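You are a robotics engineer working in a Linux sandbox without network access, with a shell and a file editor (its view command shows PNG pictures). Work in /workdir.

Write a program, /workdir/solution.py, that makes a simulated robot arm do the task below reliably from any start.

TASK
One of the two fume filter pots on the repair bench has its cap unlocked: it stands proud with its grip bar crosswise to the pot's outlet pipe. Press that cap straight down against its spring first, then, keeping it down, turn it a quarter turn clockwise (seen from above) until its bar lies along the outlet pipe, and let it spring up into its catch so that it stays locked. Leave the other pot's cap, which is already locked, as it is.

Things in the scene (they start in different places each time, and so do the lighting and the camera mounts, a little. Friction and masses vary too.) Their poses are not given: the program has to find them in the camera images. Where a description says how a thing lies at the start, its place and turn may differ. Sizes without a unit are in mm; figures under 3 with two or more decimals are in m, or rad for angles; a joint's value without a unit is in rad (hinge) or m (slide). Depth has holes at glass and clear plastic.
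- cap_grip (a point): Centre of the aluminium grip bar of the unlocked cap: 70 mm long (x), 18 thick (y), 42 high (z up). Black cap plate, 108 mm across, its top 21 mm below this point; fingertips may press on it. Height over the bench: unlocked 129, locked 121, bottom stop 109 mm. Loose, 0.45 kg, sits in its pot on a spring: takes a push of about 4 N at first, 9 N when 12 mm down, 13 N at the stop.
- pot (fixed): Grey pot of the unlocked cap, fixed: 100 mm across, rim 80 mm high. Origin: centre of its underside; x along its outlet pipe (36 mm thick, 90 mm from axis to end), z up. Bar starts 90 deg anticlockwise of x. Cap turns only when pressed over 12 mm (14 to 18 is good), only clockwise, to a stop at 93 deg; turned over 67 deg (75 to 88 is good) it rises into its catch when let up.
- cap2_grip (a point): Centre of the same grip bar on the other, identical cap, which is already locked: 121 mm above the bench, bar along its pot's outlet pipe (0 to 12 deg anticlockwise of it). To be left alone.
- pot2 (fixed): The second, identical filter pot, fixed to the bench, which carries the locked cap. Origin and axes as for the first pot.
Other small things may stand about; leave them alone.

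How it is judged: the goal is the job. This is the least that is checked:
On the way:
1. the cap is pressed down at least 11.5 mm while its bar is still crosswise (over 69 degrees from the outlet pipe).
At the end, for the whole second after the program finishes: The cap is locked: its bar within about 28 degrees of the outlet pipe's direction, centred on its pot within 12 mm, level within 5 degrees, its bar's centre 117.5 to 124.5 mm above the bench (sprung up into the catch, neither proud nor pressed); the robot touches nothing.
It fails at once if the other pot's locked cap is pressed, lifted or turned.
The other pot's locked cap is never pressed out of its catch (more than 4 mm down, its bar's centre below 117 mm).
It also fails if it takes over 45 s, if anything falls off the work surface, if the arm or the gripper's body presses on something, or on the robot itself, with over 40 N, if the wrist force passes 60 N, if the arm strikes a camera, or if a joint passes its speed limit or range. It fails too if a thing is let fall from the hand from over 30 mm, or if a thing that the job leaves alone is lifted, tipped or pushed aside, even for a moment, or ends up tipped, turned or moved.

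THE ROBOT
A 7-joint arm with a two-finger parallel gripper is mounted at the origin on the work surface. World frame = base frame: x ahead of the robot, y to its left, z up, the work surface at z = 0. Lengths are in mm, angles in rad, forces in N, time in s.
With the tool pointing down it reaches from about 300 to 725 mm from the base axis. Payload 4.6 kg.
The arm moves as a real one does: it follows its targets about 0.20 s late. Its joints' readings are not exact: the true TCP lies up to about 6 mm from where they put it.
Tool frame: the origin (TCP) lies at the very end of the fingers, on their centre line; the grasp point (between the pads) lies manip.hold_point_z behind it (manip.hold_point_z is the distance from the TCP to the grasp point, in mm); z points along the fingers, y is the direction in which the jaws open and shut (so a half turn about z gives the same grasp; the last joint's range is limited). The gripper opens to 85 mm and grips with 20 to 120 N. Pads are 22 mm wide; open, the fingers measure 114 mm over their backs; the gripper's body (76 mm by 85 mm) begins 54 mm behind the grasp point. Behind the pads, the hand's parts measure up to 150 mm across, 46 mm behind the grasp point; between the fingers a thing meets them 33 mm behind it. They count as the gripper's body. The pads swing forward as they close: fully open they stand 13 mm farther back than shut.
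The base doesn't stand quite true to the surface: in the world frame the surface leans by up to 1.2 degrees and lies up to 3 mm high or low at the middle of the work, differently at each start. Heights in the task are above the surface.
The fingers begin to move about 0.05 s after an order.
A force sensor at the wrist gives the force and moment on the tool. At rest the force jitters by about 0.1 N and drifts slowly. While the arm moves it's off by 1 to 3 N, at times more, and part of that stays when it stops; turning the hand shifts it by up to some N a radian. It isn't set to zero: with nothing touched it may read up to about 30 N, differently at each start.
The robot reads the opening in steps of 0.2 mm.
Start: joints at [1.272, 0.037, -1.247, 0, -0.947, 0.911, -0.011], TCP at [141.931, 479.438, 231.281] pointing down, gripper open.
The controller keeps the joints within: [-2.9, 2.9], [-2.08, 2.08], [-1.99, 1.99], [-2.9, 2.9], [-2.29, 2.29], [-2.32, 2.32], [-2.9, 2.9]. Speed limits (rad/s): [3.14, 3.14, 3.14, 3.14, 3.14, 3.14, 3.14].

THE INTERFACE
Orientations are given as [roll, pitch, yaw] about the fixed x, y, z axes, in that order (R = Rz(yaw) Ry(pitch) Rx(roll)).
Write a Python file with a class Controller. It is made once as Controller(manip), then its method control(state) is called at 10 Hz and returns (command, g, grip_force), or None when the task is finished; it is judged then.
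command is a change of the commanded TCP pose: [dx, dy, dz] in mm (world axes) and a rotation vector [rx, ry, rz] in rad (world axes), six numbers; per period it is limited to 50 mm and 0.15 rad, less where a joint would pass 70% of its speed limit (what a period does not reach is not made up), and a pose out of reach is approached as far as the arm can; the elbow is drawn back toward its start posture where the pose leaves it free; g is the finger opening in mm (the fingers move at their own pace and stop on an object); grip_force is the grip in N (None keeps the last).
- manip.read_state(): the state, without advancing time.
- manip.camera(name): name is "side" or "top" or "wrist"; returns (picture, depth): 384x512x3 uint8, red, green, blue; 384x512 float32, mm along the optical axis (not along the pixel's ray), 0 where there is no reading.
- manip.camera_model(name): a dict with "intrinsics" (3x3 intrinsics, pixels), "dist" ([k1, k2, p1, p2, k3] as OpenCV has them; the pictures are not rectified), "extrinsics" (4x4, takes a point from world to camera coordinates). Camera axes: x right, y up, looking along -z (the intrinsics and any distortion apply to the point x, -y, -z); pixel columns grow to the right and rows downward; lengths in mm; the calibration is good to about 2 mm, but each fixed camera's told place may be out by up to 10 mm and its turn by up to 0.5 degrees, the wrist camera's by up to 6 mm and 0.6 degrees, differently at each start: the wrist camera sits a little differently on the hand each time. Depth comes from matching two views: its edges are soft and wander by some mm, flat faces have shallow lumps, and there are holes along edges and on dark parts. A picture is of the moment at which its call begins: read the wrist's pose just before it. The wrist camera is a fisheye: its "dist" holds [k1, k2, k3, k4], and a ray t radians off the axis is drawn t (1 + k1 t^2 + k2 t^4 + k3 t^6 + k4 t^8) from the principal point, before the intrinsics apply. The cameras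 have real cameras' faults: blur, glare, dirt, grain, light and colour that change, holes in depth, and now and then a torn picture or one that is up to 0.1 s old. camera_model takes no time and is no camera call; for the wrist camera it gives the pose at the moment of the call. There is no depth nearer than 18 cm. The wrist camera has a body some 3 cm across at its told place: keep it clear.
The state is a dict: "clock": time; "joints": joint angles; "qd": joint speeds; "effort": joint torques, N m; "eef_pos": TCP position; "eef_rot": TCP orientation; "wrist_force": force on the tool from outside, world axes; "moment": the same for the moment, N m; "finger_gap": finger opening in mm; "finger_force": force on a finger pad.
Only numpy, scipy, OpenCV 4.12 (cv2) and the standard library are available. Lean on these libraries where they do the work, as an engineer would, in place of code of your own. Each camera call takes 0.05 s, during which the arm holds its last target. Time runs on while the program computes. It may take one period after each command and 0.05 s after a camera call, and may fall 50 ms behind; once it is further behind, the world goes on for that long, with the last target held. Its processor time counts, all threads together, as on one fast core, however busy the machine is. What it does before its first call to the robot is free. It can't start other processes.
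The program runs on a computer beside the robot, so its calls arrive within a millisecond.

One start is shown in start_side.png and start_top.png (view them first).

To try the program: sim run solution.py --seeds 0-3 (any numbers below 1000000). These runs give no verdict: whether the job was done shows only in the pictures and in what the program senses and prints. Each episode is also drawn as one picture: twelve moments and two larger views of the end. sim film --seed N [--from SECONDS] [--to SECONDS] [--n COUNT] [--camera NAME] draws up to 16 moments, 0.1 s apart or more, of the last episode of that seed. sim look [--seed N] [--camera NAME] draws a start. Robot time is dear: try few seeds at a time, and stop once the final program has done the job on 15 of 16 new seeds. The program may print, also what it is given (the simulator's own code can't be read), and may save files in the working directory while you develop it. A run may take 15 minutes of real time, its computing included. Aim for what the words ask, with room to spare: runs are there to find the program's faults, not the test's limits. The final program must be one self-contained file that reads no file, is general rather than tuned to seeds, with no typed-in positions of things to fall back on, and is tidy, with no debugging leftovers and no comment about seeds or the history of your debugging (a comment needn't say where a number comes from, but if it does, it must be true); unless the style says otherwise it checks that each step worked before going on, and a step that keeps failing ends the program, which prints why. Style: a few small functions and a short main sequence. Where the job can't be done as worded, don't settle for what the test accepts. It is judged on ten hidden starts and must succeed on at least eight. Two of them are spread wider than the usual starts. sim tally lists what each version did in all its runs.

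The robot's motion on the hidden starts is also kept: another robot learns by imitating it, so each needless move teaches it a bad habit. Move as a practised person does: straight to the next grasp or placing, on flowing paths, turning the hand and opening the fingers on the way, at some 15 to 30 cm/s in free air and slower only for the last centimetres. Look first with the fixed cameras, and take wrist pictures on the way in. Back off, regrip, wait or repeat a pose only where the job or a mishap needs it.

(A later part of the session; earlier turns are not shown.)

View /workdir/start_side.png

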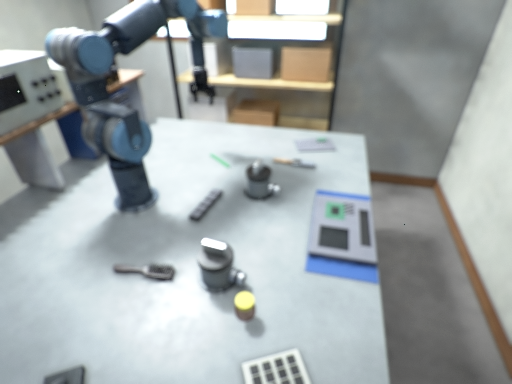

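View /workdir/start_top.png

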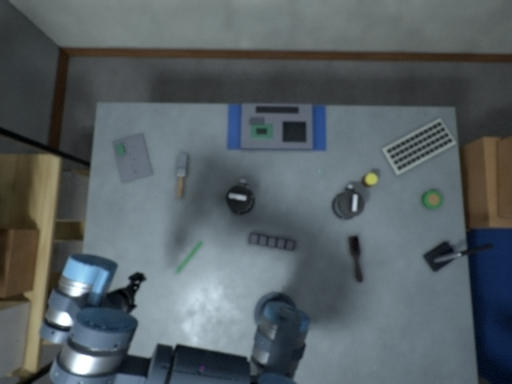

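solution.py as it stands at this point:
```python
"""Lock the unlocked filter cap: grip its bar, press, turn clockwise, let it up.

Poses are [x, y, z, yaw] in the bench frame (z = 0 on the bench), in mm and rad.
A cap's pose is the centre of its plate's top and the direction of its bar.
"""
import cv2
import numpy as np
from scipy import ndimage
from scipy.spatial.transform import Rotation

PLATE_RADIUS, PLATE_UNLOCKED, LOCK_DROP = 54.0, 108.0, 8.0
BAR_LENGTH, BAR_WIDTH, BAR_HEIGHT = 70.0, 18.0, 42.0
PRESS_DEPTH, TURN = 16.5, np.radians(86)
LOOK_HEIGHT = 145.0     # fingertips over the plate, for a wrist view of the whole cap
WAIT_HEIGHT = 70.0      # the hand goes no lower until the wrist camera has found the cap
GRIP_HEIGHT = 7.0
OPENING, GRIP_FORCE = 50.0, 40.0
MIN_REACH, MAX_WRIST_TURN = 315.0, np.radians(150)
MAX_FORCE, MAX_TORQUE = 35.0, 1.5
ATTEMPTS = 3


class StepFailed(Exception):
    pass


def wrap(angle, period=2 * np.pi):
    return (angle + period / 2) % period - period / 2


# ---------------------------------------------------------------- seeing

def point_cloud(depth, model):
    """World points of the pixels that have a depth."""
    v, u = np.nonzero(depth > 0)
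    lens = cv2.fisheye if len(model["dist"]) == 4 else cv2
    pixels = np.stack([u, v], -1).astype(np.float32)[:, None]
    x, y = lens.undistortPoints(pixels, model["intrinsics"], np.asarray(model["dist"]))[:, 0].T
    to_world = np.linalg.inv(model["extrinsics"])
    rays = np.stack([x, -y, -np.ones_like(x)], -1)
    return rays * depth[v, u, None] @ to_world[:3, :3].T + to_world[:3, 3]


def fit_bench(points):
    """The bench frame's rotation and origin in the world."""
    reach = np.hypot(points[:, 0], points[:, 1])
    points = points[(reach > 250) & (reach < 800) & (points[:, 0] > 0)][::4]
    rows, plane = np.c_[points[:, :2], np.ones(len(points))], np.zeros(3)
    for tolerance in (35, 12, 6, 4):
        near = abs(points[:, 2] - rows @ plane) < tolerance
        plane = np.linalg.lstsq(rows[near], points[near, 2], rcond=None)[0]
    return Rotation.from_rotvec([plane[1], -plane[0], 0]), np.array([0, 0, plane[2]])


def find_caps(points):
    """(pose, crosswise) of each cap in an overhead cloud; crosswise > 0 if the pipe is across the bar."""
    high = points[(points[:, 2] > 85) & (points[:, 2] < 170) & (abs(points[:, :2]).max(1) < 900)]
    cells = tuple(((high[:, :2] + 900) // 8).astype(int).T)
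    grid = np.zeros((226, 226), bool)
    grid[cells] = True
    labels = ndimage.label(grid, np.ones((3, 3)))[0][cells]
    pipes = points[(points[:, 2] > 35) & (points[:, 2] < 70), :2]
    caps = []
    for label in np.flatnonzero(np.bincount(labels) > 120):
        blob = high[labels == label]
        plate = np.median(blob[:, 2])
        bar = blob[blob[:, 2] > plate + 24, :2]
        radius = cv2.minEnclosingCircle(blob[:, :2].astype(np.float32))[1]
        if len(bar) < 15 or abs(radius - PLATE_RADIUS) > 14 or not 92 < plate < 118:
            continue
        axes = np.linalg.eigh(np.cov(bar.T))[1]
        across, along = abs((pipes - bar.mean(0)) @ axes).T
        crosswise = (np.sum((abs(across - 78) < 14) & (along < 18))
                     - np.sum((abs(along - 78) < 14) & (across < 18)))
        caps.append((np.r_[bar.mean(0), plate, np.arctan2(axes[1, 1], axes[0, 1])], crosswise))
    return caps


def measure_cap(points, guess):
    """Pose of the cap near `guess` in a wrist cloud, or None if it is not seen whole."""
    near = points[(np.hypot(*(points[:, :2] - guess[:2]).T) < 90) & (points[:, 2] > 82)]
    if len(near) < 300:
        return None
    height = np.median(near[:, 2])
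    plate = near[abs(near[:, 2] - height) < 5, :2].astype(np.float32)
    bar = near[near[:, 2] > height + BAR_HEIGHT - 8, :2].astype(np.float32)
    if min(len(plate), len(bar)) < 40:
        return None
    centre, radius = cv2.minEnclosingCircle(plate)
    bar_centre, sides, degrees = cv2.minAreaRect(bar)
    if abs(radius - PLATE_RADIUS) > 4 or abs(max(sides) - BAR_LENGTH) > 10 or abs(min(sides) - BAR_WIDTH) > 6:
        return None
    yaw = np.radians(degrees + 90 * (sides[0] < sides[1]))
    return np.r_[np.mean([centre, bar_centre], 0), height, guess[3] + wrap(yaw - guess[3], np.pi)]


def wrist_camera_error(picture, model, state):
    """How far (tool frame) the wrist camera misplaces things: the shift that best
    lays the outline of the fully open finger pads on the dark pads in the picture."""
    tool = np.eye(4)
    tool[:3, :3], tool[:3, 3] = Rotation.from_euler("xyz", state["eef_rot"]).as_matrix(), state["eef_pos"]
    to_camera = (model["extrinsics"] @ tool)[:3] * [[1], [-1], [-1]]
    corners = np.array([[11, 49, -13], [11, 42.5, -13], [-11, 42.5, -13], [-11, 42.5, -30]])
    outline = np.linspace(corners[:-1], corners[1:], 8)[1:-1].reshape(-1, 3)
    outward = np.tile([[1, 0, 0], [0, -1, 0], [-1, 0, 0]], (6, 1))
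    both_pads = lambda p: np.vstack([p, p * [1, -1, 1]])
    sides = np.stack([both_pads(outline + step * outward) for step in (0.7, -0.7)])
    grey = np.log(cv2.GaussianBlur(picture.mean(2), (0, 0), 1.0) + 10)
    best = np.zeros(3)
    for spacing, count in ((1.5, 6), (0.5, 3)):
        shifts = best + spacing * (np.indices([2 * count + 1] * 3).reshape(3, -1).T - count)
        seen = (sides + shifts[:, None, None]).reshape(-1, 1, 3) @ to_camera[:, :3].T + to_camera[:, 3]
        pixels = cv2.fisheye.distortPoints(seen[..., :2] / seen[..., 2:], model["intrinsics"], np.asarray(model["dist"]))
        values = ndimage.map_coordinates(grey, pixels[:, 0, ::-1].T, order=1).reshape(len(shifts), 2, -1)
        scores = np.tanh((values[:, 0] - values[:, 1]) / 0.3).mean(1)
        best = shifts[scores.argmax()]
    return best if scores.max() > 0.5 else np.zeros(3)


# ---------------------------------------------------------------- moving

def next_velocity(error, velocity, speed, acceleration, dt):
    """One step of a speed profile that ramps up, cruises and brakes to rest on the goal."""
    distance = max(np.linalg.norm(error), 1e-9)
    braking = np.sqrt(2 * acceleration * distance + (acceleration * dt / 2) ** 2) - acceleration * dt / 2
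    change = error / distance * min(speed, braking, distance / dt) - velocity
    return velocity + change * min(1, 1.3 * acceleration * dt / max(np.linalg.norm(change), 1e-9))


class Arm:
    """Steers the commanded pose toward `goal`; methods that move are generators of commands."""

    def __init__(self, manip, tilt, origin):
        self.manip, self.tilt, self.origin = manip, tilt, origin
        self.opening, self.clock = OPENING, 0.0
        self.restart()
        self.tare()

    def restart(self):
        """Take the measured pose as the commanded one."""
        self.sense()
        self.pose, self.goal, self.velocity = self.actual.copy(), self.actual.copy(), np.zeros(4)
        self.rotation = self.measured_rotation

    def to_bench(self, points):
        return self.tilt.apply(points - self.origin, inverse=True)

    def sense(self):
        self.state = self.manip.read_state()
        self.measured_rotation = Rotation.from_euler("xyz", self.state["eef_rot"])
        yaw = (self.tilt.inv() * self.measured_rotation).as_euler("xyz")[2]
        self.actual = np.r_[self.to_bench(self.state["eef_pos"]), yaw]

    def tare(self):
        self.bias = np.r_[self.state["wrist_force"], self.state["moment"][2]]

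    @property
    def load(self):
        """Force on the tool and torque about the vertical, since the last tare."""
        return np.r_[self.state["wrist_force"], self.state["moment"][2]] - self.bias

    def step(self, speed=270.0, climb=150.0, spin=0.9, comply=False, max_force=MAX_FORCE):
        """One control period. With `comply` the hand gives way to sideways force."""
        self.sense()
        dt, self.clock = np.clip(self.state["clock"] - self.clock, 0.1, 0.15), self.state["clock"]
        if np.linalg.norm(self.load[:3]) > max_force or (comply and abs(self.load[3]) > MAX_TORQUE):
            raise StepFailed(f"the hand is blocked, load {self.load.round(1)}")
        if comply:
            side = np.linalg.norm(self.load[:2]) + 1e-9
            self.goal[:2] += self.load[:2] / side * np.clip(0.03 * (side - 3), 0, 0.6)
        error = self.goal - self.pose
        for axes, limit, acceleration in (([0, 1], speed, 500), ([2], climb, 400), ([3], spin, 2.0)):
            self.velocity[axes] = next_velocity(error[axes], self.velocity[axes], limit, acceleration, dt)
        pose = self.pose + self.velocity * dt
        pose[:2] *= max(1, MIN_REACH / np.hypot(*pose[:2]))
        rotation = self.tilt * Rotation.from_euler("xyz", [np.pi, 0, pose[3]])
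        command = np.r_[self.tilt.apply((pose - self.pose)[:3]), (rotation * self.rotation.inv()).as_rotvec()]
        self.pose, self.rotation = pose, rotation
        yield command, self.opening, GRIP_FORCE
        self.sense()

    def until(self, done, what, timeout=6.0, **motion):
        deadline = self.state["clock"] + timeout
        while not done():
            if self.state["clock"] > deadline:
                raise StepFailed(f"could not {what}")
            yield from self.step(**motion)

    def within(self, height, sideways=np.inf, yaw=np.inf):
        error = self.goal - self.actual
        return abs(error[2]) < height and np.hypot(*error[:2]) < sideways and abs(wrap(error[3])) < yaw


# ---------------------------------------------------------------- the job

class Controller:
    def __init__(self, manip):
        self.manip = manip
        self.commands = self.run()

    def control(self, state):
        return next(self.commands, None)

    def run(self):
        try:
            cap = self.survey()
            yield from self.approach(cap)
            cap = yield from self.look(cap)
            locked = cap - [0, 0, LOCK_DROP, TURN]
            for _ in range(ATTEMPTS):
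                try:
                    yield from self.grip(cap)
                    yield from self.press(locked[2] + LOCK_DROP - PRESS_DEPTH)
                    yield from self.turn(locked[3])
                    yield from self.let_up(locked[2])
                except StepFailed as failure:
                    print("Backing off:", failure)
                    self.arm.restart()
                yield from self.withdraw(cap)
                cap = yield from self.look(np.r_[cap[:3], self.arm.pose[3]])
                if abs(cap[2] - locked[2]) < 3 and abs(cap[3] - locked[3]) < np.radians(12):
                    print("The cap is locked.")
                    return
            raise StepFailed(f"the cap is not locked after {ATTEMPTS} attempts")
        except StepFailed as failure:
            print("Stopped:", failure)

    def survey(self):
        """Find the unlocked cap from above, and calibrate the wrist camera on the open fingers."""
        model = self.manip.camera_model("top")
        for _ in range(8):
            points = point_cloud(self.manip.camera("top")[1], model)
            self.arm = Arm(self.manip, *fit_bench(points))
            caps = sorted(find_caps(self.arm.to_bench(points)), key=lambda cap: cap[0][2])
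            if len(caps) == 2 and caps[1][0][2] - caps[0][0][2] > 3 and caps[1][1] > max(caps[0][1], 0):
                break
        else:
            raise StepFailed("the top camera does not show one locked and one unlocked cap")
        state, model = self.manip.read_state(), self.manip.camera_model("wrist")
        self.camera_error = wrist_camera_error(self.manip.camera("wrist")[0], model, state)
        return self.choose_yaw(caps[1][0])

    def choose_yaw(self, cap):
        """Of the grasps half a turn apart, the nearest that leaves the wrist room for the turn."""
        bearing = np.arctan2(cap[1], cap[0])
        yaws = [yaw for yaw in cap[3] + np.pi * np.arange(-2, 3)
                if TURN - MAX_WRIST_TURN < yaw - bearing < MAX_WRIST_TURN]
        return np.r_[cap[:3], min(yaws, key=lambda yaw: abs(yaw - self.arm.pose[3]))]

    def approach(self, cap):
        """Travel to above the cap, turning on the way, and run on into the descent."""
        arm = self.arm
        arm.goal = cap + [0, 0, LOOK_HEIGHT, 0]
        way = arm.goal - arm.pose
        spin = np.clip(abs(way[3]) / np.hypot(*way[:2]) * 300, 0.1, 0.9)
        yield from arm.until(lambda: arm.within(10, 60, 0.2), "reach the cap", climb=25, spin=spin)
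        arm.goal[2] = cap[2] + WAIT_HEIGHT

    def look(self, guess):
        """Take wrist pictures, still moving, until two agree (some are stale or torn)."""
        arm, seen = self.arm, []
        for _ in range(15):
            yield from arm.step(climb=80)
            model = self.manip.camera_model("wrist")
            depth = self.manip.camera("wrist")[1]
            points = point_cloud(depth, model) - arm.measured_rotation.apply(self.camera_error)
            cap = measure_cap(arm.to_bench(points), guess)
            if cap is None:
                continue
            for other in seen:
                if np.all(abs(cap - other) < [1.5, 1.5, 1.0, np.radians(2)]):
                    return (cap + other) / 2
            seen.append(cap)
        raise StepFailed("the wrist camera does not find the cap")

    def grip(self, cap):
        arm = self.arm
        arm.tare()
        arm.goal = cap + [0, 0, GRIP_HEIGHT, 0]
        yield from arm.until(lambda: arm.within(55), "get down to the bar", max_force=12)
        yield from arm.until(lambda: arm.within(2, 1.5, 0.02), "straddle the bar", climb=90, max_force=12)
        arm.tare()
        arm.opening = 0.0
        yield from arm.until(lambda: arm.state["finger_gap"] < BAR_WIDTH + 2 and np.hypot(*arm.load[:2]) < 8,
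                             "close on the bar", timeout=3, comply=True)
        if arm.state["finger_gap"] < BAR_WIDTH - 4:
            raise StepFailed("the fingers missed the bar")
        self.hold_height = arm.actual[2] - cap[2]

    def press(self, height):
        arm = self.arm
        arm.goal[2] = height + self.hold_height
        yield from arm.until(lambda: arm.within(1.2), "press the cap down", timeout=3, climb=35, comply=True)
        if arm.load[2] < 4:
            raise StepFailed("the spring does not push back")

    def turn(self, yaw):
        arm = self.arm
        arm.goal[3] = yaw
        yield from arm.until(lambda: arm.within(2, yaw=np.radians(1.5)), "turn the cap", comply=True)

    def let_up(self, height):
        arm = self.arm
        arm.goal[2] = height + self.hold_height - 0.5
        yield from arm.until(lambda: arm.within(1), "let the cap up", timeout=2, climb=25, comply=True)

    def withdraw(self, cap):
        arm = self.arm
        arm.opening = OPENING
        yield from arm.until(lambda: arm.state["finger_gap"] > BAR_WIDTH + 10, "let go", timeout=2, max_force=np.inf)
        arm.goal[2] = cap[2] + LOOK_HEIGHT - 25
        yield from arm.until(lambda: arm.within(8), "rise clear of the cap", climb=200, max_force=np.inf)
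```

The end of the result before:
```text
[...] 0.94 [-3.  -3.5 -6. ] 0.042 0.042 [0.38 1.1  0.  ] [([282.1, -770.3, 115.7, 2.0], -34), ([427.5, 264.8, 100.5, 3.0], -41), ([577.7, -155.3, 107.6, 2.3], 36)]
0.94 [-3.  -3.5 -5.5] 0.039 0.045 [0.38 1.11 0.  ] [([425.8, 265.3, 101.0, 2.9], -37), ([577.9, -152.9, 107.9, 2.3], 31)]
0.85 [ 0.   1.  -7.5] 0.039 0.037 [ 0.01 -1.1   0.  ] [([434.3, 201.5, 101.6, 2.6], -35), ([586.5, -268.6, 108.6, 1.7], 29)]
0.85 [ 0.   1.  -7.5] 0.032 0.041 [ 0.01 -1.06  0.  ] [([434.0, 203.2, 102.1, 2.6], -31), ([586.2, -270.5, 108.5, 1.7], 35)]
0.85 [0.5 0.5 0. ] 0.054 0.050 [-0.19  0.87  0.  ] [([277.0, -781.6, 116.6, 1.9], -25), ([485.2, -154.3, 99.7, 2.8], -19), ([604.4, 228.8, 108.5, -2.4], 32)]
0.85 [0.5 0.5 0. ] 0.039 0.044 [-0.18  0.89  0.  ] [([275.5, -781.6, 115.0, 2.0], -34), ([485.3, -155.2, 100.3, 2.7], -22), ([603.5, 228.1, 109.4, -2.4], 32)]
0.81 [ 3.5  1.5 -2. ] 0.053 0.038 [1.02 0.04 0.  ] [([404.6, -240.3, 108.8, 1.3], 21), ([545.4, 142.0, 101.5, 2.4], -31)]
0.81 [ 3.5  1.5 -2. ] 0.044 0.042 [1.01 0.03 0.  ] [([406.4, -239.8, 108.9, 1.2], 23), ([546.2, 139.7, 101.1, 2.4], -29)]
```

```bash
cd /workdir; python3 - <<'E'
s=open('solution.py').read()
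s=s.replace('''        axes = np.linalg.eigh(np.cov(bar.T))[1]
''','''        spread, axes = np.linalg.eigh(np.cov(bar.T))
        if spread[1] < 4 * spread[0]:
            continue
''')
s=s.replace("(abs(points[:, :2]).max(1) < 900)]","(np.hypot(*points[:, :2].T) < 800)]").replace("+ 900) // 8","+ 800) // 8").replace("(226, 226)","(201, 201)")
open('solution.py','w').write(s)
E
cat > dev/tail.py <<'E'

import pickle,os
np.set_printoptions(suppress=True,linewidth=200)
VERB=True
_C=Controller
_w=wrist_camera_error
def wrist_camera_error(p,m,s):
    pickle.dump((p,m,s),open('/workdir/dev/cal_%.3f.pkl'%s['wrist_force'][0],'wb')); e=_w(p,m,s); print('camerr',e,'id %.3f'%s['wrist_force'][0]); return e
class Controller(_C):
    ph='-';rec=None;first=None
    def control(s,st):
        r=_C.control(s,st)
        a=getattr(s,'arm',None)
        if a is None: return r
        if s.rec is None: s.rec={}
        s.rec.setdefault(s.ph,[]).append(np.r_[a.state['clock'],np.hypot(*a.load[:2]),a.load[2:],a.state['finger_gap'],a.goal[:2]])
        if VERB and r is not None: print('%-8s %.2f'%(s.ph,a.state['clock']),a.actual[:3].round(1),'%.1f'%np.degrees(a.actual[3]),a.load[:3].round(1),'%.2f gap %.1f f %.0f'%(a.load[3],a.state['finger_gap'],a.state['finger_force']),np.round(r[0][:3],1))
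        if r is None:
            for k,v in s.rec.items():
                v=np.array(v)
                if k in('grip','press','turn','let_up','withdraw'): print('%-8s t %.1f side %.1f fz %.1f..%.1f tq %.2f'%(k,v[0,0],v[:,1].max(),v[:,2].min(),v[:,2].max(),abs(v[:,3]).max()),'shift',(v[-1,5:]-v[0,5:]).round(1))
        return r
    def look(s,g):
        s.ph='look';t=s.arm.state['clock']
        c=yield from _C.look(s,g); print('LOOK',c[:3].round(1),'%.1f'%np.degrees(c[3]),'guess',g[:3].round(1),'%.1f'%np.degrees(g[3]),'took %.2f'%(s.arm.state['clock']-t))
        if s.first is None: s.first=c
        else:
            M=lambda y:np.array([[np.cos(y),np.sin(y)],[np.sin(y),-np.cos(y)]])
            print('RESULT drop %.1f turn %.1f'%(s.first[2]-c[2],np.degrees(s.first[3]-c[3])),'resid tool xy',np.linalg.solve(M(s.first[3])-M(c[3]),(s.first-c)[:2]).round(1))
        return c
for _n in('approach','grip','press','turn','let_up','withdraw'):
    def _f(s,*a,_n=_n):
        s.ph=_n; return getattr(_C,_n)(s,*a)
    setattr(Controller,_n,_f)
E
cat solution.py dev/tail.py > dev/run.py; sim run dev/run.py --seeds 0
```

```text
seed 0: ran (10.8 s)
  peaks (forces smoothed over 0.04 s; joint_speed as a share of its limit): {'wrist_N': 10.41, 'joint_speed': 0.29}
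  printed:
    camerr [-3.5  2.5 -7.5] id 7.866
    approach 0.10 [141.5 482.2 222.9] 73.5 [-0.  -0.1 -0. ] 0.00 gap 85.4 f 0 [ 4.9 -4.3  2.4]
    approach 0.20 [141.8 482.2 223.2] 73.5 [-0.9  0.4 -0.4] -0.01 gap 79.9 f 0 [ 9.9 -8.5  2.4]
    approach 0.30 [144.6 481.  224.8] 72.8 [-0.7  0.7  0.2] -0.00 gap 66.3 f 0 [ 14.8 -12.7   2.3]
    approach 0.40 [150.5 475.2 226.7] 71.5 [-1.3  0.5  0.3] -0.00 gap 51.7 f 0 [ 19.7 -17.    2.2]
    approach 0.50 [161.5 465.8 228.9] 69.8 [-0.6  0.6  0.3] 0.01 gap 50.0 f 0 [ 20.5 -17.6   2.2]
    approach 0.60 [177.1 452.8 231.3] 68.0 [-1.1  0.2 -0.1] -0.00 gap 50.0 f 0 [ 20.5 -17.6   2.2]
    approach 0.70 [195.6 437.2 233.8] 66.1 [-1.   0.1  0. ] 0.01 gap 50.0 f 0 [ 20.5 -17.6   2.2]
    approach 0.80 [215.4 420.4 236.3] 64.3 [-0.6  0.4 -0.5] 0.01 gap 50.0 f 0 [ 20.5 -17.6   2.2]
    approach 0.90 [235.6 403.2 238.8] 62.4 [-0.5 -0.6 -0.3] 0.01 gap 50.0 f 0 [ 20.5 -17.6   2.2]
    approach 1.00 [256.  385.9 241.3] 60.5 [ 0.5  0.2 -0.9] 0.02 gap 50.0 f 0 [ 20.5 -17.6   2.2]
    approach 1.10 [276.7 368.6 243.6] 58.7 [ 0.5  0.1 -0.1] 0.01 gap 50.0 f 0 [ 20.5 -17.6   2.2]
    approach 1.20 [296.7 350.6 245.5] 56.8 [ 1.3  0.9 -0.7] 0.01 gap 50.0 f 0 [ 20.5 -17.6   2.2]
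    approach 1.30 [316.8 332.7 248.2] 54.9 [-0.8 -0.3 -0.4] 0.01 gap 50.0 f 0 [ 20.5 -17.6   0.2]
    approach 1.40 [337.  315.  250.6] 53.1 [ 0.5  1.3 -0.6] 0.01 gap 50.0 f 0 [ 20.5 -17.6  -0.3]
    approach 1.50 [357.5 297.5 252.2] 51.2 [ 0.9  0.8 -0. ] 0.02 gap 50.0 f 0 [ 20.5 -17.6  -0.3]
    approach 1.60 [377.8 279.9 253. ] 49.3 [0.6 0.8 0.3] 0.01 gap 50.0 f 0 [ 20.5 -17.6  -0.3]
    approach 1.70 [398.2 262.4 253.3] 47.5 [ 0.7 -0.1 -0.2] 0.01 gap 50.0 f 0 [ 20.5 -17.6  -0.3]
    approach 1.80 [418.6 244.8 253.5] 45.6 [-0.   0.4 -0.4] 0.03 gap 50.0 f 0 [ 20.5 -17.6  -0.3]
    approach 1.90 [439.1 227.2 253.5] 43.7 [ 1.3 -0.4  0. ] 0.03 gap 50.0 f 0 [ 20.5 -17.6  -0.3]
    approach 2.00 [459.5 209.6 253.6] 41.9 [ 0.9 -0.6  0.3] 0.03 gap 50.0 f 0 [ 20.5 -17.6  -0.3]
    approach 2.10 [479.9 192.1 253.7] 40.1 [ 0.6 -0.3  0.8] 0.04 gap 50.0 f 0 [ 19.5 -16.8  -0.2]
    approach 2.20 [500.4 174.5 253.7] 38.7 [-0.3 -0.9  0.1] 0.02 gap 50.0 f 0 [ 15.7 -13.5  -0.2]
    approach 2.30 [520.2 157.3 253.8] 38.1 [1.  0.4 0.7] 0.04 gap 50.0 f 0 [ 11.9 -10.2  -0.2]
    look     2.40 [538.1 141.8 253.7] 37.8 [ 1.2 -0.7 -0.7] 0.05 gap 50.0 f 0 [ 8.1 -6.9 -5.3]
    look     2.55 [559.  123.3 252.5] 37.6 [ 1.2 -0.8  0. ] 0.03 gap 50.0 f 0 [  4.6  -3.8 -12.1]
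    LOOK [568.2 109.9 100.8] 42.3 guess [578.3 106.7 108.4] 37.7 took 0.25
    grip     2.70 [570.5 113.  247.1] 37.6 [-0.5  0.6 -0.6] -0.00 gap 50.0 f 0 [ -8.5   2.7 -22.5]
    grip     2.80 [574.8 109.7 240.7] 37.8 [ 0.7 -0.1 -0.1] -0.00 gap 50.0 f 0 [ -1.7   1.  -15. ]
    grip     2.90 [574.5 109.  227.9] 39.3 [ 0.2 -0.4  0.2] 0.00 gap 50.0 f 0 [ -0.    0.2 -15. ]
    grip     3.00 [571.5 109.1 212.5] 40.7 [-1.3 -1.1  0. ] -0.01 gap 50.0 f 0 [ -0.    0.2 -15. ]
    grip     3.10 [570.  109.5 197.4] 41.6 [-0.   1.3  0. ] -0.01 gap 50.0 f 0 [ -0.    0.2 -15. ]
    grip     3.20 [568.8 109.5 182.1] 42.0 [-1.1 -0.2 -0.4] -0.01 gap 50.0 f 0 [ -0.    0.2 -15. ]
    grip     3.30 [568.4 109.6 167.2] 42.1 [-0.5 -0.1 -0.6] -0.01 gap 50.0 f 0 [ -0.    0.2 -13.8]
    grip     3.40 [568.7 109.8 152.6] 42.2 [-1.  -0.1  0.1] -0.01 gap 50.0 f 0 [-0.   0.1 -9. ]
    grip     3.50 [568.5 110.  138.1] 42.2 [-0.1  0.7 -1.3] -0.01 gap 50.0 f 0 [-0.   0.1 -6.3]
    grip     3.60 [568.3 110.1 126. ] 42.2 [-1.2  0.5 -1.5] -0.02 gap 50.0 f 0 [-0.   0.  -1.8]
    grip     3.70 [568.3 110.2 117.2] 42.3 [-0.7  0.1 -0.6] -0.02 gap 50.0 f 0 [0. 0. 0.]
    grip     3.80 [568.2 110.2 111.9] 42.3 [-0.5  0.2 -0.5] -0.01 gap 50.0 f 0 [0. 0. 0.]
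    grip     3.90 [568.3 110.3 109.6] 42.3 [0. 0. 0.] 0.00 gap 50.0 f 0 [0. 0. 0.]
    grip     4.00 [568.3 110.2 108.7] 42.3 [-0.4  0.6  0.2] 0.01 gap 44.2 f 0 [0. 0. 0.]
    grip     4.10 [568.4 110.2 108.3] 42.3 [-0.2  0.2  0.4] 0.02 gap 29.2 f 0 [0. 0. 0.]
    press    4.20 [568.4 110.2 108.2] 42.3 [-0.5  1.3  3.6] 0.01 gap 17.4 f 45 [-0.   0.  -3.5]
    press    4.30 [568.5 110.2 108.1] 42.3 [-1.1  0.8  4.2] 0.01 gap 17.4 f 45 [-0.   0.  -3.5]
    press    4.40 [568.4 110.1 106.6] 42.3 [-1.2  1.3  4.8] 0.02 gap 17.4 f 45 [-0.   0.  -3.5]
    press    4.50 [568.4 110.1 103.7] 42.3 [-0.7  0.9  5.8] 0.02 gap 17.4 f 45 [-0.   0.  -3.5]
    press    4.60 [568.4 110.1 100.5] 42.3 [-0.8  1.   7.2] 0.02 gap 17.4 f 45 [-0.   0.  -2.1]
    press    4.70 [568.4 110.1  97.3] 42.3 [-1.7  0.4  8.7] 0.02 gap 17.4 f 45 [0. 0. 0.]
    press    4.80 [568.4 110.1  94.7] 42.3 [-1.7  0.5  9.3] 0.02 gap 17.4 f 46 [0. 0. 0.]
    press    4.90 [568.4 110.1  93.2] 42.3 [-1.8  0.5 10.2] 0.03 gap 17.4 f 46 [0. 0. 0.]
    turn     5.00 [568.4 110.1  92.7] 42.3 [-2.2  0.5 10.7] 0.02 gap 17.4 f 46 [0. 0. 0.]
    turn     5.10 [568.4 110.1  92.5] 42.3 [-2.4  0.4 10.5] 0.02 gap 17.4 f 46 [0. 0. 0.]
    turn     5.20 [568.5 110.1  92.4] 41.5 [-1.5 -0.4 10.4] 0.07 gap 17.4 f 46 [0. 0. 0.]
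    turn     5.30 [568.7 110.2  92.4] 39.6 [-0.1 -0.  10.4] 0.05 gap 17.4 f 46 [0. 0. 0.]
    turn     5.40 [568.8 110.2  92.4] 36.4 [-0.5  0.6 10. ] 0.05 gap 17.4 f 46 [0. 0. 0.]
    turn     5.50 [568.8 110.2  92.4] 32.2 [-0.5 -0.4 10.7] 0.05 gap 17.4 f 46 [0. 0. 0.]
    turn     5.60 [568.9 110.1  92.4] 27.4 [-0.  -0.1 11. ] 0.07 gap 17.4 f 46 [0. 0. 0.]
    turn     5.70 [568.9 110.1  92.4] 22.4 [ 0.2 -0.4 11.1] 0.08 gap 17.4 f 46 [0. 0. 0.]
    turn     5.80 [568.9 110.1  92.4] 17.3 [ 0.8 -0.5 10.9] 0.09 gap 17.4 f 46 [0. 0. 0.]
    turn     5.90 [568.9 110.1  92.4] 12.2 [ 0.5 -1.4 11.4] 0.11 gap 17.4 f 46 [0. 0. 0.]
    turn     6.00 [568.9 110.1  92.4] 7.0 [ 1.3 -0.3 11.4] 0.11 gap 17.4 f 46 [0. 0. 0.]
    turn     6.10 [568.9 110.1  92.4] 1.9 [ 0.9 -0.4 11.1] 0.13 gap 17.4 f 46 [0. 0. 0.]
    turn     6.20 [568.9 110.1  92.4] -3.3 [ 0.5 -1.2 11.1] 0.14 gap 17.4 f 46 [0. 0. 0.]
    turn     6.30 [568.9 110.1  92.3] -8.4 [-0.  -1.9 10.9] 0.17 gap 17.4 f 46 [0. 0. 0.]
    turn     6.40 [568.9 110.1  92.3] -13.6 [ 0.4 -1.5 10.3] 0.16 gap 17.4 f 46 [0. 0. 0.]
    turn     6.50 [568.9 110.1  92.3] -18.7 [-0.1 -1.7 10.5] 0.17 gap 17.4 f 46 [0. 0. 0.]
    turn     6.60 [568.9 110.1  92.3] -23.9 [ 0.4 -2.2 10.7] 0.20 gap 17.4 f 46 [0. 0. 0.]
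    turn     6.70 [568.9 110.1  92.3] -29.0 [ 1.5 -2.  11.3] 0.20 gap 17.4 f 46 [0. 0. 0.]
    turn     6.80 [568.9 110.1  92.2] -33.7 [ 0.3 -2.3 10.8] 0.21 gap 17.4 f 46 [0. 0. 0.]
    turn     6.90 [568.9 110.1  92.2] -37.6 [ 0.1 -2.3 11.8] 0.22 gap 17.4 f 46 [0. 0. 0.]
    turn     7.00 [568.9 110.1  92.2] -40.5 [ 0.4 -2.  11. ] 0.23 gap 17.4 f 46 [0. 0. 0.]
    let_up   7.10 [568.9 110.1  92.1] -42.2 [ 0.5 -2.  11.1] 0.23 gap 17.4 f 46 [ 0.  -0.   2.5]
    let_up   7.20 [568.9 110.1  92.1] -43.1 [ 0.4 -2.1 10.8] 0.23 gap 17.4 f 46 [ 0.  -0.   2.5]
    let_up   7.30 [569.1 110.1  92.6] -43.4 [-0.7 -2.5 10.3] 0.22 gap 17.4 f 46 [ 0.  -0.   2.5]
    let_up   7.40 [569.1 110.1  94.2] -43.6 [-0.1 -2.6 10.1] 0.23 gap 17.4 f 46 [ 0.  -0.   0.5]
    let_up   7.50 [569.1 110.1  96.3] -43.6 [ 0.2 -2.8  9. ] 0.23 gap 17.4 f 46 [0. 0. 0.]
    let_up   7.60 [569.1 110.1  97.8] -43.7 [ 0.3 -2.6  8.2] 0.23 gap 17.4 f 46 [0. 0. 0.]
    let_up   7.70 [569.1 110.2  98.4] -43.7 [ 0.5 -2.8  7.9] 0.23 gap 17.4 f 45 [0. 0. 0.]
    let_up   7.80 [569.1 110.2  98.7] -43.7 [ 0.9 -2.6  7.7] 0.24 gap 17.4 f 45 [0. 0. 0.]
    withdraw 7.90 [569.1 110.1  98.8] -43.7 [ 0.6 -2.7  7.6] 0.22 gap 17.4 f 45 [0. 0. 0.]
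    withdraw 8.00 [568.9 110.1  98.8] -43.7 [ 0.4 -2.1  0.8] 0.21 gap 23.5 f 0 [0. 0. 0.]
    withdraw 8.10 [568.3 110.   98.7] -43.7 [ 0.4 -1.8  0.6] 0.21 gap 38.3 f 0 [ 0.  -0.1  5.2]
    withdraw 8.20 [568.1 110.   99. ] -43.7 [ 0.2 -2.   0.1] 0.22 gap 49.9 f 0 [ 0.  -0.1 10.4]
    withdraw 8.30 [568.  110.  101.9] -43.7 [ 0.5 -2.3 -0.2] 0.21 gap 50.0 f 0 [ 0.  -0.2 15.6]
    withdraw 8.40 [568.1 110.1 108.8] -43.7 [ 0.1 -2.5  0.3] 0.21 gap 50.0 f 0 [ 0.  -0.3 20. ]
    withdraw 8.50 [568.2 110.3 120.4] -43.7 [ 0.2 -2.  -0.3] 0.22 gap 50.0 f 0 [ 0.  -0.3 20. ]
    withdraw 8.60 [568.5 110.4 136.4] -43.7 [ 0.4 -2.7 -0.4] 0.21 gap 50.0 f 0 [ 0.  -0.2 18.1]
    withdraw 8.70 [568.7 110.4 154.8] -43.7 [ 0.1 -3.   0.6] 0.21 gap 50.0 f 0 [ 0.  -0.2 14.1]
    withdraw 8.80 [568.9 110.4 173.3] -43.7 [ 0.7 -2.   0.1] 0.21 gap 50.0 f 0 [ 0.  -0.1 10.1]
    withdraw 8.90 [568.9 110.3 189.7] -43.7 [ 0.1 -2.8  0.3] 0.22 gap 50.0 f 0 [ 0.  -0.1  6.1]
    withdraw 9.00 [568.8 110.2 203.1] -43.7 [-0.  -2.8  1.3] 0.22 gap 50.0 f 0 [ 0.  -0.   1.6]
    withdraw 9.10 [568.7 110.1 212.5] -43.7 [-0.2 -2.2  0.7] 0.21 gap 50.0 f 0 [0. 0. 0.]
    look     9.20 [568.5 110.  217.5] -43.7 [ 0.2 -2.5  0.4] 0.21 gap 50.0 f 0 [0. 0. 0.]
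    look     9.35 [568.2 109.9 220. ] -43.7 [ 0.4 -2.2  0.3] 0.20 gap 50.0 f 0 [0. 0. 0.]
    LOOK [569.8 110.4  92.9] -43.3 guess [568.2 109.9 100.8] -43.7 took 0.25
    RESULT drop 7.9 turn 85.6 resid tool xy [-0.4 -1.2]
    The cap is locked.
    grip     t 2.7 side 1.8 fz -1.5..0.4 tq 0.02 shift [0. 0.]
    press    t 4.2 side 1.8 fz 3.6..10.2 tq 0.03 shift [0. 0.]
    turn     t 5.0 side 2.5 fz 10.0..11.8 tq 0.23 shift [0. 0.]
    let_up   t 7.1 side 2.8 fz 7.7..11.1 tq 0.24 shift [0. 0.]
    withdraw t 7.9 side 3.0 fz -0.4..7.6 tq 0.22 shift [0. 0.]
seed 0 drawn, picture: /workdir/pics/film_10_0.png
1 run
```

```bash
cd /workdir; cat > dev/touch.py <<'E'

VERB=False
_g=Controller.grip
def _touch(s,cap):
    a=s.arm;a.tare();a.goal=cap+[0,0,14,0]
    yield from a.until(lambda:a.within(2),'x')
    a.opening=27
    for _ in range(5): yield from a.step()
    a.tare();a.goal[2]-=20
    while a.load[2]<2.5: yield from a.step(climb=6)
    print('TOUCH tcp-plate %.1f'%(a.actual[2]-cap[2]),a.state['finger_gap'])
    cap[2]=cap[2]
    yield from _g(s,cap)
Controller.grip=_touch
E
cat solution.py dev/tail.py dev/touch.py > dev/run.py; sim run dev/run.py --seeds 0-5
```

View /workdir/pics/film_10_0.png

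```text
seed 0: ran (13.7 s)
  peaks (forces smoothed over 0.04 s; joint_speed as a share of its limit): {'wrist_N': 10.32, 'joint_speed': 0.29}
  printed:
    camerr [-3.5  2.5 -7.5] id 7.866
    LOOK [568.2 109.9 100.8] 42.3 guess [578.3 106.7 108.4] 37.7 took 0.25
    TOUCH tcp-plate 3.4 27.058000000000003
    LOOK [569.8 110.2  92.8] -43.6 guess [568.2 109.9 100.8] -43.7 took 0.25
    RESULT drop 7.9 turn 85.9 resid tool xy [-0.2 -1.2]
    The cap is locked.
    grip     t 6.4 side 1.5 fz -3.0..0.3 tq 0.01 shift [0. 0.]
    press    t 7.0 side 2.7 fz -2.0..9.9 tq 0.03 shift [0. 0.]
    turn     t 8.1 side 3.0 fz 9.4..10.8 tq 0.23 shift [ 0. -0.]
    let_up   t 10.2 side 3.3 fz 7.6..10.0 tq 0.22 shift [ 0. -0.]
    withdraw t 10.8 side 3.3 fz -2.3..7.0 tq 0.21 shift [0. 0.]
seed 1: ran (14.75 s)
  peaks (forces smoothed over 0.04 s; joint_speed as a share of its limit): {'wrist_N': 9.73, 'joint_speed': 0.35}
  printed:
    camerr [-3.  -3.5 -5.5] id 2.353
    LOOK [ 580.1 -165.7  105.4] 135.5 guess [ 577.7 -155.3  107.6] 134.5 took 0.40
    TOUCH tcp-plate 3.8 27.058000000000003
    LOOK [ 581.1 -166.3   97.4] 49.8 guess [ 580.1 -165.7  105.4] 49.5 took 0.25
    RESULT drop 8.0 turn 85.7 resid tool xy [0.7 0.4]
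    The cap is locked.
    grip     t 7.2 side 0.7 fz -3.1..0.0 tq 0.00 shift [0. 0.]
    press    t 7.7 side 3.0 fz -4.6..9.3 tq 0.01 shift [0. 0.]
    turn     t 9.2 side 2.6 fz 8.8..10.1 tq 0.26 shift [0. 0.]
    let_up   t 11.2 side 1.9 fz 6.7..9.4 tq 0.27 shift [0. 0.]
    withdraw t 11.8 side 2.9 fz -1.1..6.5 tq 0.30 shift [0. 0.]
seed 2: ran (23.7 s)
  peaks (forces smoothed over 0.04 s; joint_speed as a share of its limit): {'wrist_N': 15.01, 'joint_speed': 0.29}
  printed:
    camerr [-5.5  1.5 -3. ] id -0.585
    LOOK [591.7 192.5  93. ] 47.4 guess [602.3 195.3 108.6] 40.8 took 0.25
    TOUCH tcp-plate 3.0 27.058000000000003
    Backing off: could not press the cap down
    LOOK [593.2 192.8  92.9] 46.8 guess [591.7 192.5  93. ] 47.4 took 0.25
    RESULT drop 0.0 turn 0.6 resid tool xy [  83.1 -115.7]
    TOUCH tcp-plate 3.2 27.058000000000003
    Backing off: could not let the cap up
    LOOK [592.9 192.5  85. ] -39.0 guess [593.2 192.8  92.9] -38.5 took 0.25
    RESULT drop 7.9 turn 86.4 resid tool xy [ 0.1 -0.9]
    The cap is locked.
    grip     t 6.4 side 1.9 fz -4.5..0.1 tq 0.02 shift [1.5 0.3]
    press    t 7.0 side 4.0 fz -3.4..11.1 tq 0.03 shift [1.5 0.3]
    withdraw t 10.1 side 3.2 fz -1.4..10.8 tq 0.14 shift [0.6 0.2]
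    turn     t 16.6 side 3.2 fz 10.6..12.3 tq 0.13 shift [-0.  0.]
    let_up   t 18.7 side 2.5 fz 7.5..11.8 tq 0.15 shift [0. 0.]
seed 3: ran (15.8 s)
  peaks (forces smoothed over 0.04 s; joint_speed as a share of its limit): {'wrist_N': 10.25, 'joint_speed': 0.29}
  printed:
    camerr [ 0.   1.  -7.5] id 7.266
    LOOK [ 585.  -264.   101.2] 98.7 guess [ 586.5 -268.6  108.6] 100.2 took 0.55
    TOUCH tcp-plate 3.4 27.058000000000003
    LOOK [ 586.4 -264.2   93.1] 13.1 guess [ 585.  -264.   101.2] 12.7 took 0.25
    RESULT drop 8.0 turn 85.6 resid tool xy [ 0.9 -0.5]
    The cap is locked.
    grip     t 7.6 side 0.9 fz -3.1..0.0 tq 0.01 shift [0. 0.]
    press    t 8.2 side 3.2 fz -2.9..9.9 tq 0.02 shift [-0.  0.]
    turn     t 10.2 side 3.0 fz 9.1..10.4 tq 0.09 shift [0. 0.]
    let_up   t 12.3 side 1.5 fz 7.1..10.2 tq 0.09 shift [0. 0.]
    withdraw t 12.9 side 1.5 fz -2.1..6.5 tq 0.08 shift [0. 0.]
seed 4: ran (24.15 s)
  peaks (forces smoothed over 0.04 s; joint_speed as a share of its limit): {'wrist_N': 15.08, 'joint_speed': 0.29}
  printed:
    camerr [0.5 0.5 0. ] id -17.804
    LOOK [606.8 228.  107.6] 46.6 guess [604.4 228.8 108.5] 44.2 took 0.25
    TOUCH tcp-plate 3.0 27.058000000000003
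    Backing off: could not press the cap down
    LOOK [607.9 228.8 107.8] 46.8 guess [606.8 228.  107.6] 46.6 took 0.40
    RESULT drop -0.2 turn -0.2 resid tool xy [-63.7 349.7]
    TOUCH tcp-plate 2.9 27.058000000000003
    Backing off: could not let the cap up
    LOOK [608.4 228.8  99.7] -39.4 guess [607.9 228.8 107.8] -39.3 took 0.25
    RESULT drop 7.9 turn 86.0 resid tool xy [-0.5 -1.2]
    The cap is locked.
    grip     t 6.3 side 1.4 fz -4.0..0.3 tq 0.01 shift [1.  0.8]
    press    t 6.9 side 3.8 fz -4.0..10.9 tq 0.01 shift [1.  0.8]
    withdraw t 10.0 side 3.1 fz -1.4..10.5 tq 0.23 shift [0.8 0.8]
    turn     t 16.9 side 2.6 fz 10.8..12.2 tq 0.24 shift [0. 0.]
    let_up   t 19.1 side 2.6 fz 8.2..11.8 tq 0.26 shift [0. 0.]
seed 5: ran (15.35 s)
  peaks (forces smoothed over 0.04 s; joint_speed as a share of its limit): {'wrist_N': 11.6, 'joint_speed': 0.29}
  printed:
    camerr [ 3.5  1.5 -2. ] id 3.394
    LOOK [ 406.1 -240.2  105.4] 67.3 guess [ 404.6 -240.3  108.8] 72.1 took 0.40
    TOUCH tcp-plate 2.7 27.058000000000003
    LOOK [ 405.9 -241.2   97.3] -19.2 guess [ 406.1 -240.2  105.4] -18.7 took 0.25
    RESULT drop 8.1 turn 86.5 resid tool xy [0.7 0.4]
    The cap is locked.
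    grip     t 7.3 side 0.9 fz -4.4..0.2 tq 0.01 shift [0. 0.]
    press    t 8.0 side 3.5 fz -3.5..11.6 tq 0.02 shift [-0.1  0.1]
    turn     t 9.8 side 3.2 fz 10.6..11.9 tq 0.66 shift [0. 0.]
    let_up   t 11.9 side 1.4 fz 9.3..11.4 tq 0.71 shift [0. 0.]
    withdraw t 12.4 side 1.5 fz -1.0..8.4 tq 0.74 shift [0. 0.]
seed 0 drawn, picture: /workdir/pics/film_16_0.png
seed 1 drawn, picture: /workdir/pics/film_16_1.png
seed 2 drawn, picture: /workdir/pics/film_16_2.png
seed 3 drawn, picture: /workdir/pics/film_16_3.png
seed 4 drawn, picture: /workdir/pics/film_16_4.png
seed 5 drawn, picture: /workdir/pics/film_16_5.png
6 run
```

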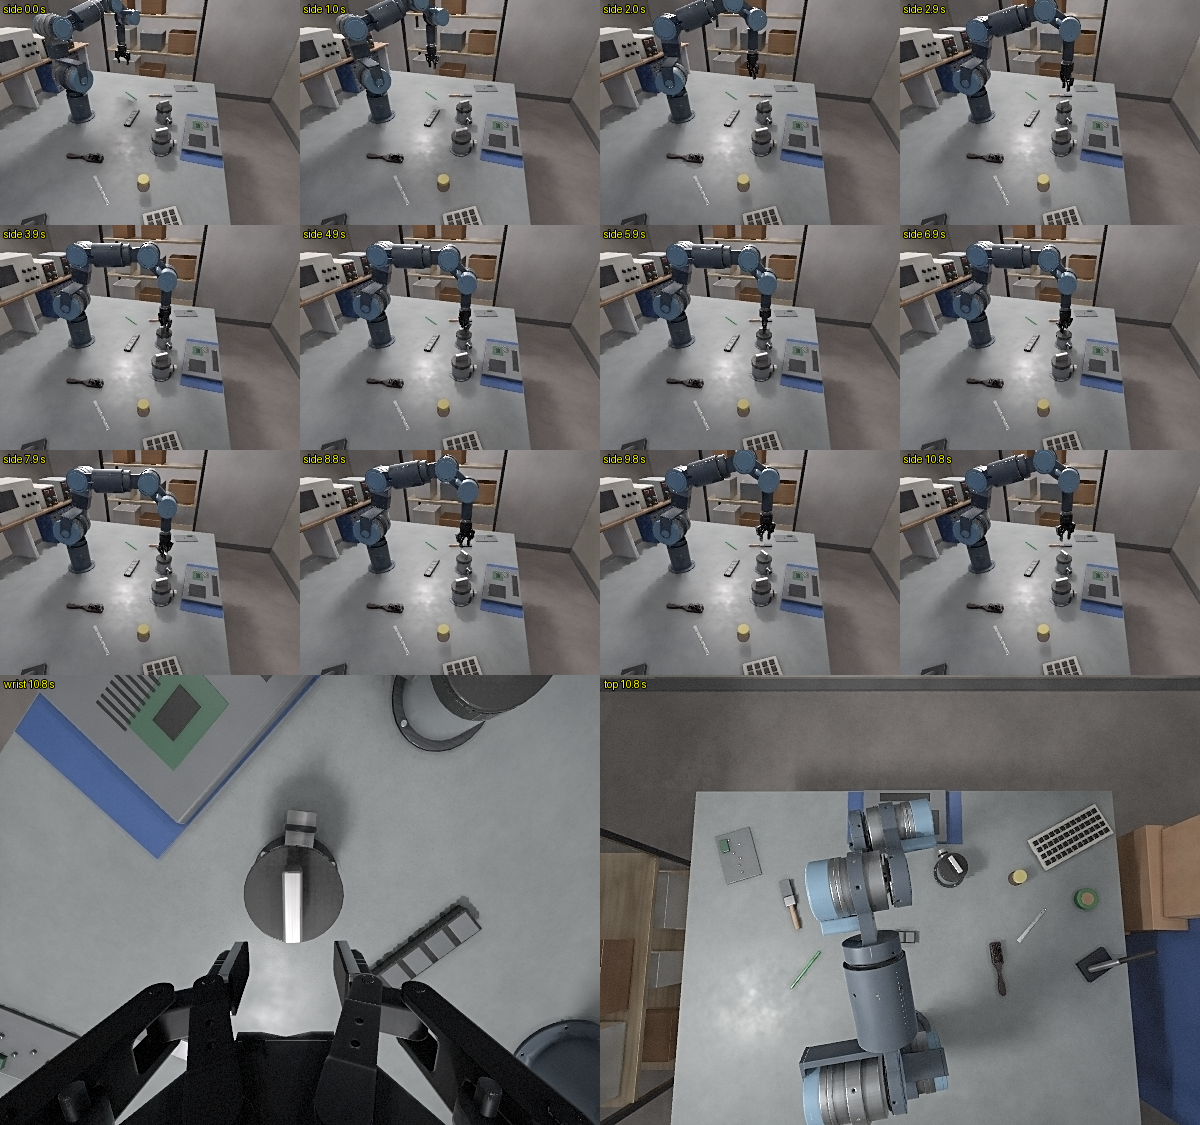

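```bash
cd /workdir; python3 - <<'E'
s=open('solution.py').read()
def r(a,b):
    global s
    assert s.count(a)==1,a
    s=s.replace(a,b)
r("[[11, 49, -13], [11, 42.5, -13], [-11, 42.5, -13], [-11, 42.5, -30]]","PAD_OUTLINE")
r("    corners = np.array(PAD_OUTLINE)\n","")
r("np.linspace(corners[:-1], corners[1:], 8)","np.linspace(PAD_OUTLINE[:-1], PAD_OUTLINE[1:], 8)")
r("ATTEMPTS = 3\n","""ATTEMPTS = 3
# Corners of a fully open finger pad as the wrist camera sees it, in the tool frame.
PAD_OUTLINE = np.array([[11, 49, -17], [11, 42.5, -17], [-11, 42.5, -17], [-11, 42.5, -34]])
""")
r("PRESS_DEPTH, TURN = 16.5,","PRESS_DEPTH, TURN = 17.0,")
r("WAIT_HEIGHT = 70.0  ","WAIT_HEIGHT = 100.0 ")
r("GRIP_HEIGHT = 7.0","GRIP_HEIGHT = 5.0")
r("35.0, 1.5","35.0, 2.5")
r("(points[:, 2] > 82)","(points[:, 2] > guess[2] - 35)")
r('''def find_caps(points):
    """(pose, crosswise) of each cap in an overhead cloud; crosswise > 0 if the pipe is across the bar."""''','''def find_unlocked_caps(points):
    """Poses of the caps in an overhead cloud that stand proud and have their bar across the pipe."""''')
r("or not 92 < plate < 118:","or abs(plate - PLATE_UNLOCKED - 1) > 5:")
r('''        if spread[1] < 4 * spread[0]:
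            continue
''','')
r('''        crosswise = (np.sum((abs(across - 78) < 14) & (along < 18))
                     - np.sum((abs(along - 78) < 14) & (across < 18)))
        caps.append((np.r_[bar.mean(0), plate, np.arctan2(axes[1, 1], axes[0, 1])], crosswise))
''','''        pipe_across = np.sum((abs(across - 78) < 14) & (along < 18))
        pipe_along = np.sum((abs(along - 78) < 14) & (across < 18))
        if spread[1] > 4 * spread[0] and pipe_across > pipe_along:
            caps.append(np.r_[bar.mean(0), plate, np.arctan2(axes[1, 1], axes[0, 1])])
''')
r('''            caps = sorted(find_caps(self.arm.to_bench(points)), key=lambda cap: cap[0][2])
            if len(caps) == 2 and caps[1][0][2] - caps[0][0][2] > 3 and caps[1][1] > max(caps[0][1], 0):
''','''            caps = find_unlocked_caps(self.arm.to_bench(points))
            if len(caps) == 1:
''')
r("one locked and one unlocked cap","exactly one unlocked cap")
r('''        self.camera_error = wrist_camera_error(self.manip.camera("wrist")[0], model, state)
        return self.choose_yaw(caps[1][0])''','''        picture = np.median([self.manip.camera("wrist")[0].mean(2) for _ in range(3)], axis=0)
        self.camera_error = wrist_camera_error(picture, model, state)
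        return self.choose_yaw(caps[0])''')
r("picture.mean(2), (0, 0)","picture, (0, 0)")
r("dark pads in the picture","dark pads in a grey picture")
r("arm.within(2, 1.5, 0.02)","arm.within(5, 2, 0.03)")
r('arm.within(1.2), "press','arm.within(3), "press')
r("arm.within(2, yaw=np.radians(1.5))","arm.within(3, yaw=np.radians(3))")
r("self.hold_height - 0.5","self.hold_height + 0.5")
r('arm.within(1), "let','arm.within(2.5), "let')
r("arm.within(8), \"rise","arm.within(10), \"rise")
r('''            locked = cap - [0, 0, LOCK_DROP, TURN]
            for _ in range(ATTEMPTS):
                try:
                    yield from self.grip(cap)
                    yield from self.press(locked[2] + LOCK_DROP - PRESS_DEPTH)
                    yield from self.turn(locked[3])
                    yield from self.let_up(locked[2])
                except StepFailed as failure:
                    print("Backing off:", failure)
                    self.arm.restart()
                yield from self.withdraw(cap)
''','''            locked = cap - [0, 0, LOCK_DROP, TURN]
            for _ in range(ATTEMPTS):
                yield from self.try_to_lock(cap, locked)
                yield from self.withdraw(cap)
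''')
r('''    def survey(self):''','''    def try_to_lock(self, cap, locked):
        try:
            yield from self.grip(cap)
            yield from self.press(locked[2] + LOCK_DROP - PRESS_DEPTH)
            yield from self.turn(locked[3])
            yield from self.let_up(locked[2])
        except StepFailed as failure:
            print("Backing off:", failure)
            self.arm.restart()

    def survey(self):''')
open('solution.py','w').write(s)
t=open('dev/tail.py').read()
t=t.replace("VERB=True","VERB=False").replace("a.goal[:2]])","a.goal[:2],(a.actual[2]-getattr(s,'hold_height',0)-(s.first[2] if s.first is not None else 0))])").replace("'shift',(v[-1,5:]-v[0,5:]).round(1))","'shift',(v[-1,5:7]-v[0,5:7]).round(1),'depth %.1f..%.1f'%(-v[0,7],-v[-1,7]) if k in('turn','let_up') else '')")
t=t.replace("        if r is None:\n","        if r is None:\n            print('j7',st['joints'][6].round(2))\n")
open('dev/tail.py','w').write(t)
E
cat solution.py dev/tail.py > dev/run.py; sim run dev/run.py --seeds 2-7 | grep -v drawn
```

```text
seed 2: ran (10.3 s)
  peaks (forces smoothed over 0.04 s; joint_speed as a share of its limit): {'wrist_N': 11.61, 'joint_speed': 0.29}
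  printed:
    camerr [-5.5  1.5  1. ] id -0.585
    LOOK [591.7 192.6  97. ] 47.4 guess [602.3 195.3 108.6] 40.8 took 0.25
    LOOK [592.3 192.4  89. ] -38.8 guess [591.7 192.6  97. ] -38.6 took 0.25
    RESULT drop 8.0 turn 86.2 resid tool xy [ 0.2 -0.5]
    The cap is locked.
    j7 0.97
    grip     t 2.6 side 1.4 fz -1.7..0.2 tq 0.02 shift [0. 0.] 
    press    t 4.1 side 2.2 fz 4.1..10.2 tq 0.02 shift [0. 0.] 
    turn     t 4.8 side 1.9 fz 10.2..11.3 tq 0.14 shift [0. 0.] depth 15.0..16.5
    let_up   t 6.9 side 1.9 fz 7.9..11.5 tq 0.14 shift [0. 0.] depth 16.6..10.1
    withdraw t 7.5 side 1.6 fz -1.0..7.3 tq 0.14 shift [0. 0.] 
seed 3: ran (11.5 s)
  peaks (forces smoothed over 0.04 s; joint_speed as a share of its limit): {'wrist_N': 10.51, 'joint_speed': 0.29}
  printed:
    camerr [-0.5  1.  -3. ] id 7.266
    LOOK [ 584.9 -263.2  105.7] 98.1 guess [ 586.5 -268.6  108.6] 100.2 took 0.55
    LOOK [ 586.3 -263.    97.6] 12.0 guess [ 584.9 -263.2  105.7] 12.1 took 0.25
    RESULT drop 8.0 turn 86.2 resid tool xy [ 0.8 -0.7]
    The cap is locked.
    j7 -0.65
    grip     t 4.1 side 1.5 fz -2.0..0.5 tq 0.01 shift [0. 0.] 
    press    t 5.3 side 1.9 fz 3.4..9.8 tq 0.01 shift [0. 0.] 
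    turn     t 6.0 side 1.7 fz 10.4..12.0 tq 0.07 shift [0. 0.] depth 15.3..16.5
    let_up   t 8.1 side 2.1 fz 8.4..11.1 tq 0.08 shift [0. 0.] depth 16.6..10.3
    withdraw t 8.7 side 2.2 fz -0.0..7.7 tq 0.07 shift [0. 0.] 
seed 4: ran (10.2 s)
  peaks (forces smoothed over 0.04 s; joint_speed as a share of its limit): {'wrist_N': 11.41, 'joint_speed': 0.29}
  printed:
    camerr [0.5 0.5 4. ] id -17.804
    LOOK [606.5 228.  111.6] 46.8 guess [604.4 228.8 108.5] 44.2 took 0.25
    LOOK [607.4 228.1 103.7] -39.1 guess [606.5 228.  111.6] -39.2 took 0.25
    RESULT drop 8.0 turn 85.9 resid tool xy [ 0.  -0.7]
    The cap is locked.
    j7 1.03
    grip     t 2.6 side 1.1 fz -0.6..0.6 tq 0.01 shift [0. 0.] 
    press    t 4.0 side 2.2 fz 4.0..9.6 tq 0.01 shift [0. 0.] 
    turn     t 4.7 side 1.6 fz 10.6..12.2 tq 0.23 shift [0. 0.] depth 15.0..16.7
    let_up   t 6.8 side 1.8 fz 8.7..11.3 tq 0.25 shift [0. 0.] depth 16.7..10.2
    withdraw t 7.4 side 2.1 fz -1.0..8.1 tq 0.24 shift [0. 0.] 
seed 5: ran (11.5 s)
  peaks (forces smoothed over 0.04 s; joint_speed as a share of its limit): {'wrist_N': 11.79, 'joint_speed': 0.29}
  printed:
    camerr [3.5 1.5 2. ] id 3.394
    LOOK [ 406.2 -240.4  109.4] 67.3 guess [ 404.6 -240.3  108.8] 72.1 took 0.70
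    LOOK [ 406.7 -241.9  101.4] -18.7 guess [ 406.2 -240.4  109.4] -18.7 took 0.40
    RESULT drop 8.0 turn 86.0 resid tool xy [1.1 0.1]
    The cap is locked.
    j7 -0.24
    grip     t 4.0 side 1.2 fz 0.0..2.2 tq 0.02 shift [0. 0.] 
    press    t 5.2 side 1.5 fz 5.5..11.1 tq 0.02 shift [0. 0.] 
    turn     t 5.8 side 2.4 fz 11.4..13.1 tq 0.66 shift [0. 0.] depth 15.3..16.6
    let_up   t 8.0 side 3.3 fz 8.9..12.2 tq 0.70 shift [ 0. -0.] depth 16.6..10.0
    withdraw t 8.6 side 2.6 fz 0.2..8.3 tq 0.74 shift [0. 0.] 
seed 6: ran (10.15 s)
  peaks (forces smoothed over 0.04 s; joint_speed as a share of its limit): {'wrist_N': 10.8, 'joint_speed': 0.29}
  printed:
    camerr [-1.   2.5 -4.5] id -8.320
    LOOK [537.5 173.  107.7] 74.8 guess [533.9 171.  108.1] 73.2 took 0.40
    LOOK [539.  173.2  99.8] -11.1 guess [537.5 173.  107.7] -11.2 took 0.25
    RESULT drop 7.9 turn 85.9 resid tool xy [ 0.4 -1. ]
    The cap is locked.
    j7 0.5
    grip     t 2.6 side 1.9 fz -1.8..0.2 tq 0.04 shift [0. 0.] 
    press    t 4.0 side 2.3 fz 3.7..10.2 tq 0.01 shift [0. 0.] 
    turn     t 4.7 side 2.4 fz 10.6..12.5 tq 0.86 shift [0. 0.] depth 15.3..16.2
    let_up   t 6.8 side 2.2 fz 8.2..11.4 tq 0.88 shift [0. 0.] depth 16.2..10.2
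    withdraw t 7.3 side 1.9 fz -1.0..8.1 tq 0.91 shift [0. 0.] 
seed 7: ran (11.25 s)
  peaks (forces smoothed over 0.04 s; joint_speed as a share of its limit): {'wrist_N': 10.77, 'joint_speed': 0.29}
  printed:
    camerr [-1.  -1.  -1.5] id 4.230
    LOOK [ 560.4 -207.2  103.1] 60.6 guess [ 562.8 -206.8  108.6] 67.2 took 0.40
    LOOK [ 560.7 -207.3   95. ] -25.2 guess [ 560.4 -207.2  103.1] -25.4 took 0.25
    RESULT drop 8.1 turn 85.9 resid tool xy [ 0.1 -0.2]
    The cap is locked.
    j7 0.06
    grip     t 3.8 side 1.5 fz -0.8..1.7 tq 0.03 shift [0. 0.] 
    press    t 5.0 side 1.9 fz 4.1..9.9 tq 0.02 shift [0. 0.] 
    turn     t 5.8 side 2.3 fz 10.6..11.7 tq 0.16 shift [0. 0.] depth 15.3..16.1
    let_up   t 7.8 side 2.8 fz 7.5..11.2 tq 0.16 shift [0. 0.] depth 16.1..10.2
    withdraw t 8.4 side 2.3 fz -0.8..7.5 tq 0.20 shift [0. 0.] 
6 run
```

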